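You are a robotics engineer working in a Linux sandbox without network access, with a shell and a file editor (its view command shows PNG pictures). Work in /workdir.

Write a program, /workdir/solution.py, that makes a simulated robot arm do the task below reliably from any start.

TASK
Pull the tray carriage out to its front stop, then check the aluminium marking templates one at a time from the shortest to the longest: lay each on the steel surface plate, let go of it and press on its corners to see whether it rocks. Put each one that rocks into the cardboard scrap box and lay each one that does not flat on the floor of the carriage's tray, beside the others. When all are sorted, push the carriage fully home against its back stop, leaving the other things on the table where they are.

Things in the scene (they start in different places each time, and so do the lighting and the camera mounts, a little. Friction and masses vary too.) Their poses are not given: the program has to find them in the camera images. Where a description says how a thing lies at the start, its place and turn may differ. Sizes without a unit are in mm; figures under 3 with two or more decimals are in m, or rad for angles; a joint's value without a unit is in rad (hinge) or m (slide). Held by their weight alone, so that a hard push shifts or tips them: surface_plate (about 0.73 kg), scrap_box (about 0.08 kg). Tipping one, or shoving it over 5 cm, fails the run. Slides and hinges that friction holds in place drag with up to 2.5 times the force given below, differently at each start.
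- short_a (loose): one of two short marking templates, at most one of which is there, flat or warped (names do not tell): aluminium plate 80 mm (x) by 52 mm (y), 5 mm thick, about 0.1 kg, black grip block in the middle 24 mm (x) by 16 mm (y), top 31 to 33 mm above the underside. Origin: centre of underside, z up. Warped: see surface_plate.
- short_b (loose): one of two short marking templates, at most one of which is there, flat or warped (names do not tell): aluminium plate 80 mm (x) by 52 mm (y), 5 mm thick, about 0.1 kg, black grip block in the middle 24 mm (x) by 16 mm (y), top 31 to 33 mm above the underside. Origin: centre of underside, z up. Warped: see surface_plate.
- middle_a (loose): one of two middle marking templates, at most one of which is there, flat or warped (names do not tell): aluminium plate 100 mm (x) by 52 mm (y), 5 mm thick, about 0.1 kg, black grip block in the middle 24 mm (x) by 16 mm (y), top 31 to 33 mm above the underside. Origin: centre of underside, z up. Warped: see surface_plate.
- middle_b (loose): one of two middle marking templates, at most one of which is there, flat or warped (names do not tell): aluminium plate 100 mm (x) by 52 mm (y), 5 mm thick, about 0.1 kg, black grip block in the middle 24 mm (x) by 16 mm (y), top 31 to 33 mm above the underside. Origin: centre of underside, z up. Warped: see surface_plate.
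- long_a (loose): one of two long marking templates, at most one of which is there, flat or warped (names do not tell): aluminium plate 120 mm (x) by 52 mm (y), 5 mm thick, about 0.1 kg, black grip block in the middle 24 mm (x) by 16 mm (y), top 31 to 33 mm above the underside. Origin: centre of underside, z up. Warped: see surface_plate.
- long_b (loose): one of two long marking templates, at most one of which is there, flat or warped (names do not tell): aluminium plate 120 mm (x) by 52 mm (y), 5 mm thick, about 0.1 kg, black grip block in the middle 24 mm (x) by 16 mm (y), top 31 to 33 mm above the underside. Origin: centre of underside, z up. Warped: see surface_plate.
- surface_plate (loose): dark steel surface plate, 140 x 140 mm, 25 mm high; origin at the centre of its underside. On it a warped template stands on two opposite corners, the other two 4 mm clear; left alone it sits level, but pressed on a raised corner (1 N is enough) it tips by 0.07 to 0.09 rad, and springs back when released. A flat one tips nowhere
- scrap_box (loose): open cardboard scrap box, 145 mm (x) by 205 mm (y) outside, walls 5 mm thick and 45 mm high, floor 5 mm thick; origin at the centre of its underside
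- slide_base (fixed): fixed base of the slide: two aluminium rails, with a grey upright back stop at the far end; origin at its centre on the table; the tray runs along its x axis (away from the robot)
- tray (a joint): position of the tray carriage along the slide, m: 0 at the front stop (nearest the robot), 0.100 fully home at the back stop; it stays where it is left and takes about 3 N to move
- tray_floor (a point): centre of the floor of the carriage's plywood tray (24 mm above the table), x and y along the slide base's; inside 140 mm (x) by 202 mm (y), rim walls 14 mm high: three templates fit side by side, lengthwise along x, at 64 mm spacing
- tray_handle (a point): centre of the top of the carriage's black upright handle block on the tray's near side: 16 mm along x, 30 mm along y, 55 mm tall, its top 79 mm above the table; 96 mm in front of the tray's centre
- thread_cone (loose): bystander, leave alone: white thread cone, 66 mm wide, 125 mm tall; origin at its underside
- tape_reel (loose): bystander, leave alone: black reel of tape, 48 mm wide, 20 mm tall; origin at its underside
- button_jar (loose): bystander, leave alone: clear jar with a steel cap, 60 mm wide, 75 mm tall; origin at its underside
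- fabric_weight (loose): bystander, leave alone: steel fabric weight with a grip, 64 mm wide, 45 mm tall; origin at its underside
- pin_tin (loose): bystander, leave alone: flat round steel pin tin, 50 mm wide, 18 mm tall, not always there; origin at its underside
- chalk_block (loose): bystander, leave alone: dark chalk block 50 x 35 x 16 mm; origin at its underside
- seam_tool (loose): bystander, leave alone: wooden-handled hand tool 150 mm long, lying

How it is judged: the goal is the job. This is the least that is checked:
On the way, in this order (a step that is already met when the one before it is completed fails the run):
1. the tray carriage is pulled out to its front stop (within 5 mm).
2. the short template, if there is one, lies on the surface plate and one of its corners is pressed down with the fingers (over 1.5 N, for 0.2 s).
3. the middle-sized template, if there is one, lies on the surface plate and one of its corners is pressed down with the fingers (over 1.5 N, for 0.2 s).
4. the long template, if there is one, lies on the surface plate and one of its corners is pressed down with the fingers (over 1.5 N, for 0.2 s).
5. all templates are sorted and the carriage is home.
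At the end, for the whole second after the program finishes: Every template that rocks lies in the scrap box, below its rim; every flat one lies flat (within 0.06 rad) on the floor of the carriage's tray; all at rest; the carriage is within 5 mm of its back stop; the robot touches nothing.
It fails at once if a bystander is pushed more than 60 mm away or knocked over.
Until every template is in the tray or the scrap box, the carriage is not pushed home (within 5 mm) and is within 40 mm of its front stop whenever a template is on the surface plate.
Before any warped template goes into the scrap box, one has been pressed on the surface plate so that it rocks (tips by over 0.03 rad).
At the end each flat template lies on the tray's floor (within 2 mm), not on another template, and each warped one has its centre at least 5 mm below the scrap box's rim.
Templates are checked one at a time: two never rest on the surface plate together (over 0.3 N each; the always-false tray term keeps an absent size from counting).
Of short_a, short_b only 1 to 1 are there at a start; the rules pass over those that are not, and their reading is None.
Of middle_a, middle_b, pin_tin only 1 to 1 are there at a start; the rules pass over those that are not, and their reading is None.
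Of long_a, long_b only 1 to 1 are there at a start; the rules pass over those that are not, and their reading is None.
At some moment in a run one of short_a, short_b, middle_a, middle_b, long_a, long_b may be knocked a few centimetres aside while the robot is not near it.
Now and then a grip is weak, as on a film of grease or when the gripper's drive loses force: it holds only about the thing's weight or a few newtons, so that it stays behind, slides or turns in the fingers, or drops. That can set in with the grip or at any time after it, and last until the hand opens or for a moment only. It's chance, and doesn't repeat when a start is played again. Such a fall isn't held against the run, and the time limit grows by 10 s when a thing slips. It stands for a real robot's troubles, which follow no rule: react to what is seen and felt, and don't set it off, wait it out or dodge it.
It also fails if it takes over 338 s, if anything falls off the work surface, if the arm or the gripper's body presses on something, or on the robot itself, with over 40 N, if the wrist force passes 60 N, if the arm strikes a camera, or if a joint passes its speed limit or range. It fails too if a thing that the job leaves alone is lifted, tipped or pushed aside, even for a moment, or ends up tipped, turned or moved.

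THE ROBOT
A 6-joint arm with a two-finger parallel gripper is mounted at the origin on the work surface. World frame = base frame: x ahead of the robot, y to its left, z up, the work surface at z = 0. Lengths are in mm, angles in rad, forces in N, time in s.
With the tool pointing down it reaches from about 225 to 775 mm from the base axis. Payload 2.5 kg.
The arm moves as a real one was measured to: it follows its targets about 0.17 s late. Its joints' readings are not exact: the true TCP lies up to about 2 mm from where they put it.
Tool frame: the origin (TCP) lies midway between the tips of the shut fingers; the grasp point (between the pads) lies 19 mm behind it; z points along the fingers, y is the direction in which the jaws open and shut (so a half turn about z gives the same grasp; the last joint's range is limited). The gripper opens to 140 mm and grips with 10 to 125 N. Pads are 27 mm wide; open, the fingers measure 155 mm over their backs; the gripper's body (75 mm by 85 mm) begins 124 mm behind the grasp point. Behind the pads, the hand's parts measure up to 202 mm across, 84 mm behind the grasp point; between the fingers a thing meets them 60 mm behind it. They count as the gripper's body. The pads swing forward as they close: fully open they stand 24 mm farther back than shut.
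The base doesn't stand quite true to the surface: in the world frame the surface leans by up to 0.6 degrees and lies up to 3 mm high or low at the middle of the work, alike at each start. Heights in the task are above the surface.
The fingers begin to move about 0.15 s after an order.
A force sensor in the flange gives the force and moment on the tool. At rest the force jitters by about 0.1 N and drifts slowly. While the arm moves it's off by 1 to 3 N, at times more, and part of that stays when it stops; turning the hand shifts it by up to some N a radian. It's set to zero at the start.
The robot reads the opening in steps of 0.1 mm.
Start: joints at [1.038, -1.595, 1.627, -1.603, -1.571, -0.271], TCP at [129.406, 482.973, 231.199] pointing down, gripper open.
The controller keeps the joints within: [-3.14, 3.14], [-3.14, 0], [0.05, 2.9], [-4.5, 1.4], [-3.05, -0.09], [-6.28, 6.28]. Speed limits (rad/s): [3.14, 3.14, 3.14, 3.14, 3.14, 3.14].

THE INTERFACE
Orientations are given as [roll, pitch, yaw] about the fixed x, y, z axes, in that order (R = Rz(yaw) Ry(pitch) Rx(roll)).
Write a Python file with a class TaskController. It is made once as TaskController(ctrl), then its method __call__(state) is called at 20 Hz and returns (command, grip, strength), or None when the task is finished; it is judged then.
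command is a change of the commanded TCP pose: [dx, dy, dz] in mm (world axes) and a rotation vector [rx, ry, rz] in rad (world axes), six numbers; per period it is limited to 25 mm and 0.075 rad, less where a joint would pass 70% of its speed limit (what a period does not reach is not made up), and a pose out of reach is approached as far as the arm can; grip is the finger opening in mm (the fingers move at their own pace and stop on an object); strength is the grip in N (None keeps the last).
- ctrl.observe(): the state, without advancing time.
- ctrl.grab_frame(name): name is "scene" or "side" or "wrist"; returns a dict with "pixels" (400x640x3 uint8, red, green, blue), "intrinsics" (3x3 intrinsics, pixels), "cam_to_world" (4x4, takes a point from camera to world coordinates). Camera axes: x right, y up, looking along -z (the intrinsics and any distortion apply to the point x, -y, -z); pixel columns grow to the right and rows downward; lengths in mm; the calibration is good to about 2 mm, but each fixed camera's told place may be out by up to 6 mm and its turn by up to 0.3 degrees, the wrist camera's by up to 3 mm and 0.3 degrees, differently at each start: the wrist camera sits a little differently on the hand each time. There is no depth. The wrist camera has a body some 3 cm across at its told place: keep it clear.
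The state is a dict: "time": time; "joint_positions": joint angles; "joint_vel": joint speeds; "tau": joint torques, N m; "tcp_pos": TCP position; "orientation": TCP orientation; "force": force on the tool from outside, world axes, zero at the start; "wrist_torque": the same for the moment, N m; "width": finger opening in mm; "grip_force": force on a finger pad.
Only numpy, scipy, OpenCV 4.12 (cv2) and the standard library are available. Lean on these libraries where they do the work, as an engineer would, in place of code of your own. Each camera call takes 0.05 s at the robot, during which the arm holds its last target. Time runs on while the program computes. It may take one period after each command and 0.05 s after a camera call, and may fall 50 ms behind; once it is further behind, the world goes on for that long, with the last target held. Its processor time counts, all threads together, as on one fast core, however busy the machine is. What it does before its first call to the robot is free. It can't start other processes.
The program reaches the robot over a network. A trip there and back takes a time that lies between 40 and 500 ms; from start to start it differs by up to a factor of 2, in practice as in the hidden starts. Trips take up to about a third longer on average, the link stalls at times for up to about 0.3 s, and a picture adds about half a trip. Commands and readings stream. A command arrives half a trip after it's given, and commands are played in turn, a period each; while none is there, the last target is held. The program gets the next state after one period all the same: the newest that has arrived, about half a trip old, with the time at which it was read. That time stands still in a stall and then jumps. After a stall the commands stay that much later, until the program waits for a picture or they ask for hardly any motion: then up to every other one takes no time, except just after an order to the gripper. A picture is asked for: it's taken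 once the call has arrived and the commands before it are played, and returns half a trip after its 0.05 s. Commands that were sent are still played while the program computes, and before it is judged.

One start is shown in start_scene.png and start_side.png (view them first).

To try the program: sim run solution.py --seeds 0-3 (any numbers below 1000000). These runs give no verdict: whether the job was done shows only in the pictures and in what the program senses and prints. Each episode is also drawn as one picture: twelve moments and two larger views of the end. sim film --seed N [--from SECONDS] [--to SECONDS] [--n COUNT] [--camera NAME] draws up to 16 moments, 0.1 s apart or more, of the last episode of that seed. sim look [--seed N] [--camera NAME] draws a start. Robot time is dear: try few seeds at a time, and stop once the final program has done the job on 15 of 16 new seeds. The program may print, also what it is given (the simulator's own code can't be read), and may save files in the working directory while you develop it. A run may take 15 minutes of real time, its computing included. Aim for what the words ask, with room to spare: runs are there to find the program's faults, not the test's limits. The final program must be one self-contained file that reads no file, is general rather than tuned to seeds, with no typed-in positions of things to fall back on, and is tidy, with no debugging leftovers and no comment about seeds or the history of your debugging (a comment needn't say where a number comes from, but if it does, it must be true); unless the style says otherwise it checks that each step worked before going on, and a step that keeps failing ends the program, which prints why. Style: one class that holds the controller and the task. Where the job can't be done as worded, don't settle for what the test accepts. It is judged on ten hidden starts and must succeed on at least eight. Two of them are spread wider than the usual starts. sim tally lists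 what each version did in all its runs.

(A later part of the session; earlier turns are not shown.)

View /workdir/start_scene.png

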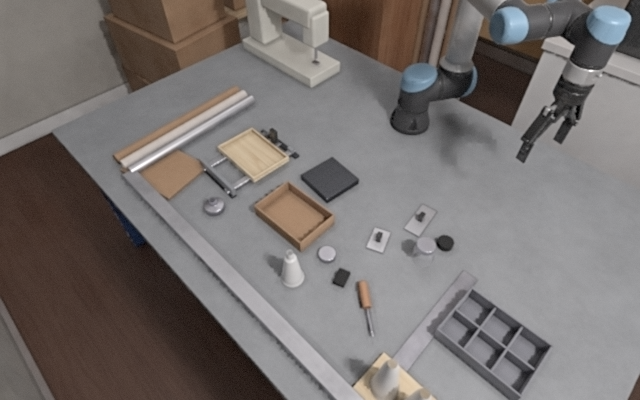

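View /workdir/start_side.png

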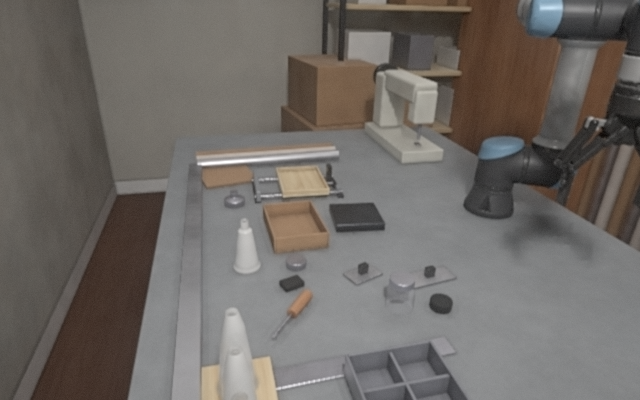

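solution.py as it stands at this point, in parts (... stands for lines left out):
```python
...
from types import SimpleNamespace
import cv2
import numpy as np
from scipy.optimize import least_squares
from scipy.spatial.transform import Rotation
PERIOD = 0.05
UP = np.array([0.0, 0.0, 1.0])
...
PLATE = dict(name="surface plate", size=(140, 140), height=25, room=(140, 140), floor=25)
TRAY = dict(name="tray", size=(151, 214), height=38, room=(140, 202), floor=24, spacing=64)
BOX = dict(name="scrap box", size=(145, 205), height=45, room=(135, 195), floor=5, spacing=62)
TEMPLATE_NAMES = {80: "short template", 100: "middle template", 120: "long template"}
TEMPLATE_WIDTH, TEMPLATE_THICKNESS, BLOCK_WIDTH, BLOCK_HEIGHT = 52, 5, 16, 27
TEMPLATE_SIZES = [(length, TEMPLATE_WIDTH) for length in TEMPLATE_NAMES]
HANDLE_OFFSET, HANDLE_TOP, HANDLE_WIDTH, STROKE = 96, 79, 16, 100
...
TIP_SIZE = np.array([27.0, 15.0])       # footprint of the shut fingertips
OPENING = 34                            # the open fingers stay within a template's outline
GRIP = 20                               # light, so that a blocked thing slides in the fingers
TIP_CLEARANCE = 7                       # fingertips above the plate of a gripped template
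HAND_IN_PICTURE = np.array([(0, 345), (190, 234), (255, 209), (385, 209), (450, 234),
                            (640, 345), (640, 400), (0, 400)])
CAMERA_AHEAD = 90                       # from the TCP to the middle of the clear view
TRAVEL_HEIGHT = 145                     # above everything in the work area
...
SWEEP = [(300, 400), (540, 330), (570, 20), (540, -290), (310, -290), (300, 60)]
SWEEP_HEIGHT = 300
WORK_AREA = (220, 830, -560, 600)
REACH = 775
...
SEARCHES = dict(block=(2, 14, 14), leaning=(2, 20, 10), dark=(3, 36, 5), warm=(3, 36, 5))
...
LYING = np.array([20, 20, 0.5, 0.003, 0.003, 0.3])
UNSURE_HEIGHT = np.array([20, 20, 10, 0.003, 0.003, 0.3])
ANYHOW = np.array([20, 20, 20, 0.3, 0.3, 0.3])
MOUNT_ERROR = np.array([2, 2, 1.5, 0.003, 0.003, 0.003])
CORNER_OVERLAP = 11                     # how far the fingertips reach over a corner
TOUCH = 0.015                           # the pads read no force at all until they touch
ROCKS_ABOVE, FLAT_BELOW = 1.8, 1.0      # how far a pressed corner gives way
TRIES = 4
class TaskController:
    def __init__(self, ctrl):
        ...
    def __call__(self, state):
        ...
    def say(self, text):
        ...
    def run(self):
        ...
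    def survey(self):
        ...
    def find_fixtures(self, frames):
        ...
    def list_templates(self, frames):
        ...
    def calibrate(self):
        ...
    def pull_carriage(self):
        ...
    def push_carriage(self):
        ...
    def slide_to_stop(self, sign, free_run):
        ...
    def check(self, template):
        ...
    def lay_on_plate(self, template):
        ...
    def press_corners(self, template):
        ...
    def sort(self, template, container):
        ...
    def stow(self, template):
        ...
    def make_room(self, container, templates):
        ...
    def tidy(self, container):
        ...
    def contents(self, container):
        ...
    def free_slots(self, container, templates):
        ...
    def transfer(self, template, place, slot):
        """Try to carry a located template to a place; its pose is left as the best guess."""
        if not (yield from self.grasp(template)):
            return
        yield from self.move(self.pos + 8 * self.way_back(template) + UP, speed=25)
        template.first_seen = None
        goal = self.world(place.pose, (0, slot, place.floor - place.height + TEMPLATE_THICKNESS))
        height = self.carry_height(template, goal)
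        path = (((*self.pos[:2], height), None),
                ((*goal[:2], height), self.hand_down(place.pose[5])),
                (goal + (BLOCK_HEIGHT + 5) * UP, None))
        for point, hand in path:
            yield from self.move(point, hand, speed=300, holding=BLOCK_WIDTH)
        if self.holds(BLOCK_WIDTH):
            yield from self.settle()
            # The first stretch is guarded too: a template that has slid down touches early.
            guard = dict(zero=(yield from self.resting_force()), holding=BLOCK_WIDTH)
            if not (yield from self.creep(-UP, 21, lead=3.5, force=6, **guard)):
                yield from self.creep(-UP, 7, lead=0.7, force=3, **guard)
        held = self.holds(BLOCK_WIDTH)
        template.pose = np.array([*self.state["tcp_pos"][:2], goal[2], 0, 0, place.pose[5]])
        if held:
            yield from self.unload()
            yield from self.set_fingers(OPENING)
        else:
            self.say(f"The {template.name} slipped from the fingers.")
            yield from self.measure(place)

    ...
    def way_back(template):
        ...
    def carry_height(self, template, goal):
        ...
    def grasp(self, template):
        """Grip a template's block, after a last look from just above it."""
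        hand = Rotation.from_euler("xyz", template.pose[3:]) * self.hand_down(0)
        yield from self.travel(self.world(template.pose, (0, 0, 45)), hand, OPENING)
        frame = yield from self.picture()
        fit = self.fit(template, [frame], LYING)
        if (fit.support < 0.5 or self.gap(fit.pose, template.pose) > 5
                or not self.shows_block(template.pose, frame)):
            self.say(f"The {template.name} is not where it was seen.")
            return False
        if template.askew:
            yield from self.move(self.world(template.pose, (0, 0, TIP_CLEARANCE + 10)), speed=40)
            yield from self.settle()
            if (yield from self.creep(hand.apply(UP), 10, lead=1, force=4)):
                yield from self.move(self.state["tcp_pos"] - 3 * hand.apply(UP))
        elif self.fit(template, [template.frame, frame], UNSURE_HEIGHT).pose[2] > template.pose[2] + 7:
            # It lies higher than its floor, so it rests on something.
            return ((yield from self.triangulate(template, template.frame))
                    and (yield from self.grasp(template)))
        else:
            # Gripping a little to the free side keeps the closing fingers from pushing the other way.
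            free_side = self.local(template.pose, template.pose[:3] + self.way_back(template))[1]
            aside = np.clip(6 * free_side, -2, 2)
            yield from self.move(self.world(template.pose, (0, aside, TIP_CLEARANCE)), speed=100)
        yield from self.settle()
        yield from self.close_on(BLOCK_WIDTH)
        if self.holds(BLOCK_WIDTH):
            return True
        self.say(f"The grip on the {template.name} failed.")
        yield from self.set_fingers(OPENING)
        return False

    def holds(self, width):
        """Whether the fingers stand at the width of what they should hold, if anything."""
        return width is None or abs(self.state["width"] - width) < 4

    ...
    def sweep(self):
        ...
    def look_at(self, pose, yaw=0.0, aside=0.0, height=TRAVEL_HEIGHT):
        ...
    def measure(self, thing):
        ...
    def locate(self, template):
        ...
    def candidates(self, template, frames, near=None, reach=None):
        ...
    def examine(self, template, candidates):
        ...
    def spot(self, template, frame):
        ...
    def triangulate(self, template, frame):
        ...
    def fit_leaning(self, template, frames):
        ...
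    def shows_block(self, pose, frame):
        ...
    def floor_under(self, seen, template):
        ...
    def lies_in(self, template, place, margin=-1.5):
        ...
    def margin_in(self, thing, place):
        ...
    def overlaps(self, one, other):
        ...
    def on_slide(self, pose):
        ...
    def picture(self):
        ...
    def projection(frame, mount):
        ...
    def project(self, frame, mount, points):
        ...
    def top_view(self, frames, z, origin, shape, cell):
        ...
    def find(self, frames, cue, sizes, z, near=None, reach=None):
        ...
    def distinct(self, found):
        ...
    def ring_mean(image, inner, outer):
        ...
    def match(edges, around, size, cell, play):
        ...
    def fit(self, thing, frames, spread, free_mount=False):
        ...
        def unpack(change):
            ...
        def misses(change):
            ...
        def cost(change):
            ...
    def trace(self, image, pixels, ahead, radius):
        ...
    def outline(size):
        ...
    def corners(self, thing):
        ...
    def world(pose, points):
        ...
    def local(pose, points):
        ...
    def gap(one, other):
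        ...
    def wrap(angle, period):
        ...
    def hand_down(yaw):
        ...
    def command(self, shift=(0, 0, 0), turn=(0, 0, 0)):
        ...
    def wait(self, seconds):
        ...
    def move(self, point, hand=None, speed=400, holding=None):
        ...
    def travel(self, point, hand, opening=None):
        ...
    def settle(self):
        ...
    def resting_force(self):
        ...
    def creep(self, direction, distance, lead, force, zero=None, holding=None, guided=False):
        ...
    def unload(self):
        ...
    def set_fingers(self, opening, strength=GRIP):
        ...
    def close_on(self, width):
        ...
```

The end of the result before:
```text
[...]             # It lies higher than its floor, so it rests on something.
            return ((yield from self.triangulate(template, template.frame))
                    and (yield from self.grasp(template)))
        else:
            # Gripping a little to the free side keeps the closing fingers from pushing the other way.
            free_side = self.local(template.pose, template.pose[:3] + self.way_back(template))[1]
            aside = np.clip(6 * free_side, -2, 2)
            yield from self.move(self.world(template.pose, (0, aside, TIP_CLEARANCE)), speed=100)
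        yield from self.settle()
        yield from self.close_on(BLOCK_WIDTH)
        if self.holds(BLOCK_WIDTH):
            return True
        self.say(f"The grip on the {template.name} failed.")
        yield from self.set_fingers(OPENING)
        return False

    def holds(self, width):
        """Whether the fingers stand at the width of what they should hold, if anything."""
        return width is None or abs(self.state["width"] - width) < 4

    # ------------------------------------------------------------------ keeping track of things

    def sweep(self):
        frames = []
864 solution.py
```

```bash
cd /workdir; python3 - <<'E'
s=open('solution.py').read()
def rep(a,b):
    global s
    assert s.count(a)==1,(a,s.count(a));s=s.replace(a,b)
rep('''            yield from self.measure(place)
''','''            if place is not self.plate:         # the fall may have shifted a container
                yield from self.measure(place)
''')
rep('''        """Whether the fingers stand at the width of what they should hold, if anything."""
        return width is None or abs(self.state["width"] - width) < 4''','''        """Whether a thing of this width, if any, is still between the fingers, perhaps turned."""
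        return width is None or -4 < self.state["width"] - width < 12''')
rep('''        if self.holds(BLOCK_WIDTH):
            return True
''','''        if abs(self.state["width"] - BLOCK_WIDTH) < 4:
            return True
''')
rep('''        if not (yield from self.grasp(template)):
            return
''','''        if not (yield from self.grasp(template)):
            return
        # Ease it off the floor, and off whatever a knock may have pushed it against.
''')
open('solution.py','w').write(s)
E
cat > chk.py <<'E'
import sys,subprocess,cv2,numpy as np,glob,os
rows=[]
for s in sys.argv[1:]:
    p=subprocess.run(f'sim film --seed {s} --from 0 --to 400 --n 2 --camera scene',shell=True,capture_output=True,text=True).stdout.split()[-1]
    im=cv2.imread(p);a,b=im[:,:600],im[:,600:];cr=lambda x:cv2.resize(x[110:410,150:500],(525,450))
    end=cv2.imread(max(glob.glob(f'pics/film_*_{s}.png'),key=os.path.getmtime))[-450:,:600]
    rows.append(np.hstack([cv2.putText(cr(b),s,(5,25),0,.9,(0,255,255),2),cr(np.clip(cv2.absdiff(a,b)*3.,0,255).astype(np.uint8)),end]))
cv2.imwrite(f'chk_{sys.argv[1]}.png',np.vstack(rows))
E
sim run solution.py --seeds 100-107 | grep -v drawn; python3 chk.py 100 101 102 103; python3 chk.py 104 105 106 107
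```

View /workdir/chk_100.png

View /workdir/chk_104.png

```text
seed 100: ran (249.02 s, 1.48 s of it while the program computed)
  peaks (forces smoothed over 0.04 s; joint_speed as a share of its limit): {'wrist_N': 32.63, 'joint_speed': 0.46}
  printed:
    [  30.9] Found: short template, middle template, long template
    [  58.0] The carriage is at its front stop.
    [  66.5] The short template slipped from the fingers.
    [ 100.5] The corners of the short template give [0.2 0.1 0.1 0.2] mm.
    [ 117.2] The short template lies in the tray.
    [ 124.9] The middle template slipped from the fingers.
    [ 159.8] The corners of the middle template give [0.7 3.5 0.7 3.7] mm.
    [ 177.0] The middle template lies in the scrap box.
    [ 211.9] The corners of the long template give [0.2 0.2 0.1 0.2] mm.
    [ 228.8] The long template lies in the tray.
    [ 247.5] All templates are sorted and the carriage is home.
seed 101: ran (169.87 s, 0.9 s of it while the program computed)
  peaks (forces smoothed over 0.04 s; joint_speed as a share of its limit): {'wrist_N': 29.34, 'joint_speed': 0.45}
  printed:
    [  16.4] Found: short template, long template
    [  43.3] The carriage is at its front stop.
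    [  80.4] The corners of the short template give [0.7 3.4 0.7 3.3] mm.
    [  98.3] The short template lies in the scrap box.
    [ 132.0] The corners of the long template give [0.2 0.1 0.  0.2] mm.
    [ 149.3] The long template lies in the tray.
    [ 168.4] All templates are sorted and the carriage is home.
seed 102: ran (171.54 s, 1.5 s of it while the program computed)
  peaks (forces smoothed over 0.04 s; joint_speed as a share of its limit): {'wrist_N': 31.84, 'joint_speed': 0.44}
  printed:
    [  15.9] Found: short template, long template
    [  43.5] The carriage is at its front stop.
    [  79.3] The corners of the short template give [0.2 0.1 0.1 0.1] mm.
    [  95.9] The short template lies in the tray.
    [ 104.2] The long template slipped from the fingers.
    [ 137.9] The corners of the long template give [0.2 0.1 0.1 0.2] mm.
    [ 155.6] The long template lies in the tray.
    [ 170.0] All templates are sorted and the carriage is home.
seed 103: ran (236.93 s, 1.67 s of it while the program computed)
  peaks (forces smoothed over 0.04 s; joint_speed as a share of its limit): {'wrist_N': 31.34, 'joint_speed': 0.46}
  printed:
    [  16.8] Found: short template, middle template, long template
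    [  42.0] The carriage is at its front stop.
    [  50.2] The short template slipped from the fingers.
    [  84.4] The corners of the short template give [0.6 3.5 0.6 3.5] mm.
    [ 102.2] The short template lies in the scrap box.
    [ 139.5] The corners of the middle template give [0.2 0.2 0.1 0.1] mm.
    [ 156.5] The middle template lies in the tray.
    [ 164.2] The long template slipped from the fingers.
    [ 199.9] The corners of the long template give [0.2 0.2 0.1 0.2] mm.
    [ 216.6] The long template lies in the tray.
    [ 235.4] All templates are sorted and the carriage is home.
seed 104: ran (228.56 s, 1.77 s of it while the program computed)
  peaks (forces smoothed over 0.04 s; joint_speed as a share of its limit): {'wrist_N': 30.79, 'joint_speed': 0.46}
  printed:
    [  15.8] Found: short template, middle template, long template
    [  42.3] The carriage is at its front stop.
    [  83.3] The corners of the short template give [0.2 0.2 0.1 0.2] mm.
    [ 100.1] The short template lies in the tray.
    [ 134.6] The corners of the middle template give [0.2 0.1 0.1 0.2] mm.
    [ 143.2] The middle template slipped from the fingers.
    [ 159.8] The middle template lies in the tray.
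    [ 195.2] The corners of the long template give [0.2 0.1 0.1 0.2] mm.
    [ 211.6] The long template lies in the tray.
    [ 227.1] All templates are sorted and the carriage is home.
seed 105: ran (214.66 s, 0.99 s of it while the program computed)
  peaks (forces smoothed over 0.04 s; joint_speed as a share of its limit): {'wrist_N': 31.08, 'joint_speed': 0.46}
  printed:
    [  16.1] Found: short template, middle template, long template
    [  40.5] The carriage is at its front stop.
    [  75.7] The corners of the short template give [0.2 0.2 0.1 0.2] mm.
    [  94.1] The short template lies in the tray.
    [ 128.2] The corners of the middle template give [0.7 3.6 0.7 3.6] mm.
    [ 144.5] The middle template lies in the scrap box.
    [ 178.6] The corners of the long template give [0.6 3.7 0.8 3.6] mm.
    [ 195.9] The long template lies in the scrap box.
    [ 213.2] All templates are sorted and the carriage is home.
seed 106: ran (240.13 s, 1.48 s of it while the program computed)
  peaks (forces smoothed over 0.04 s; joint_speed as a share of its limit): {'wrist_N': 31.28, 'joint_speed': 0.46}
  printed:
    [  16.7] Found: short template, middle template, long template
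    [  46.9] The carriage is at its front stop.
    [  59.1] The short template slipped from the fingers.
    [  94.3] The corners of the short template give [0.2 0.1 0.2 0.2] mm.
    [ 112.7] The short template lies in the tray.
    [ 149.1] The corners of the middle template give [0.5 3.6 0.8 3.7] mm.
    [ 167.2] The middle template lies in the scrap box.
    [ 201.8] The corners of the long template give [0.2 0.1 0.2 0.2] mm.
    [ 219.9] The long template lies in the tray.
    [ 238.6] All templates are sorted and the carriage is home.
seed 107: ran (224.64 s, 1.46 s of it while the program computed)
  peaks (forces smoothed over 0.04 s; joint_speed as a share of its limit): {'wrist_N': 27.84, 'joint_speed': 0.47}
  printed:
    [  16.5] Found: short template, middle template, long template
    [  40.7] The carriage is at its front stop.
    [  76.7] The corners of the short template give [0.2 0.2 0.1 0.2] mm.
    [  95.5] The short template lies in the tray.
    [ 133.9] The corners of the middle template give [0.7 3.5 0.8 3.6] mm.
    [ 152.2] The middle template lies in the scrap box.
    [ 185.9] The corners of the long template give [0.2 0.1 0.1 0.1] mm.
    [ 204.5] The long template lies in the tray.
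    [ 223.2] All templates are sorted and the carriage is home.
8 run
```

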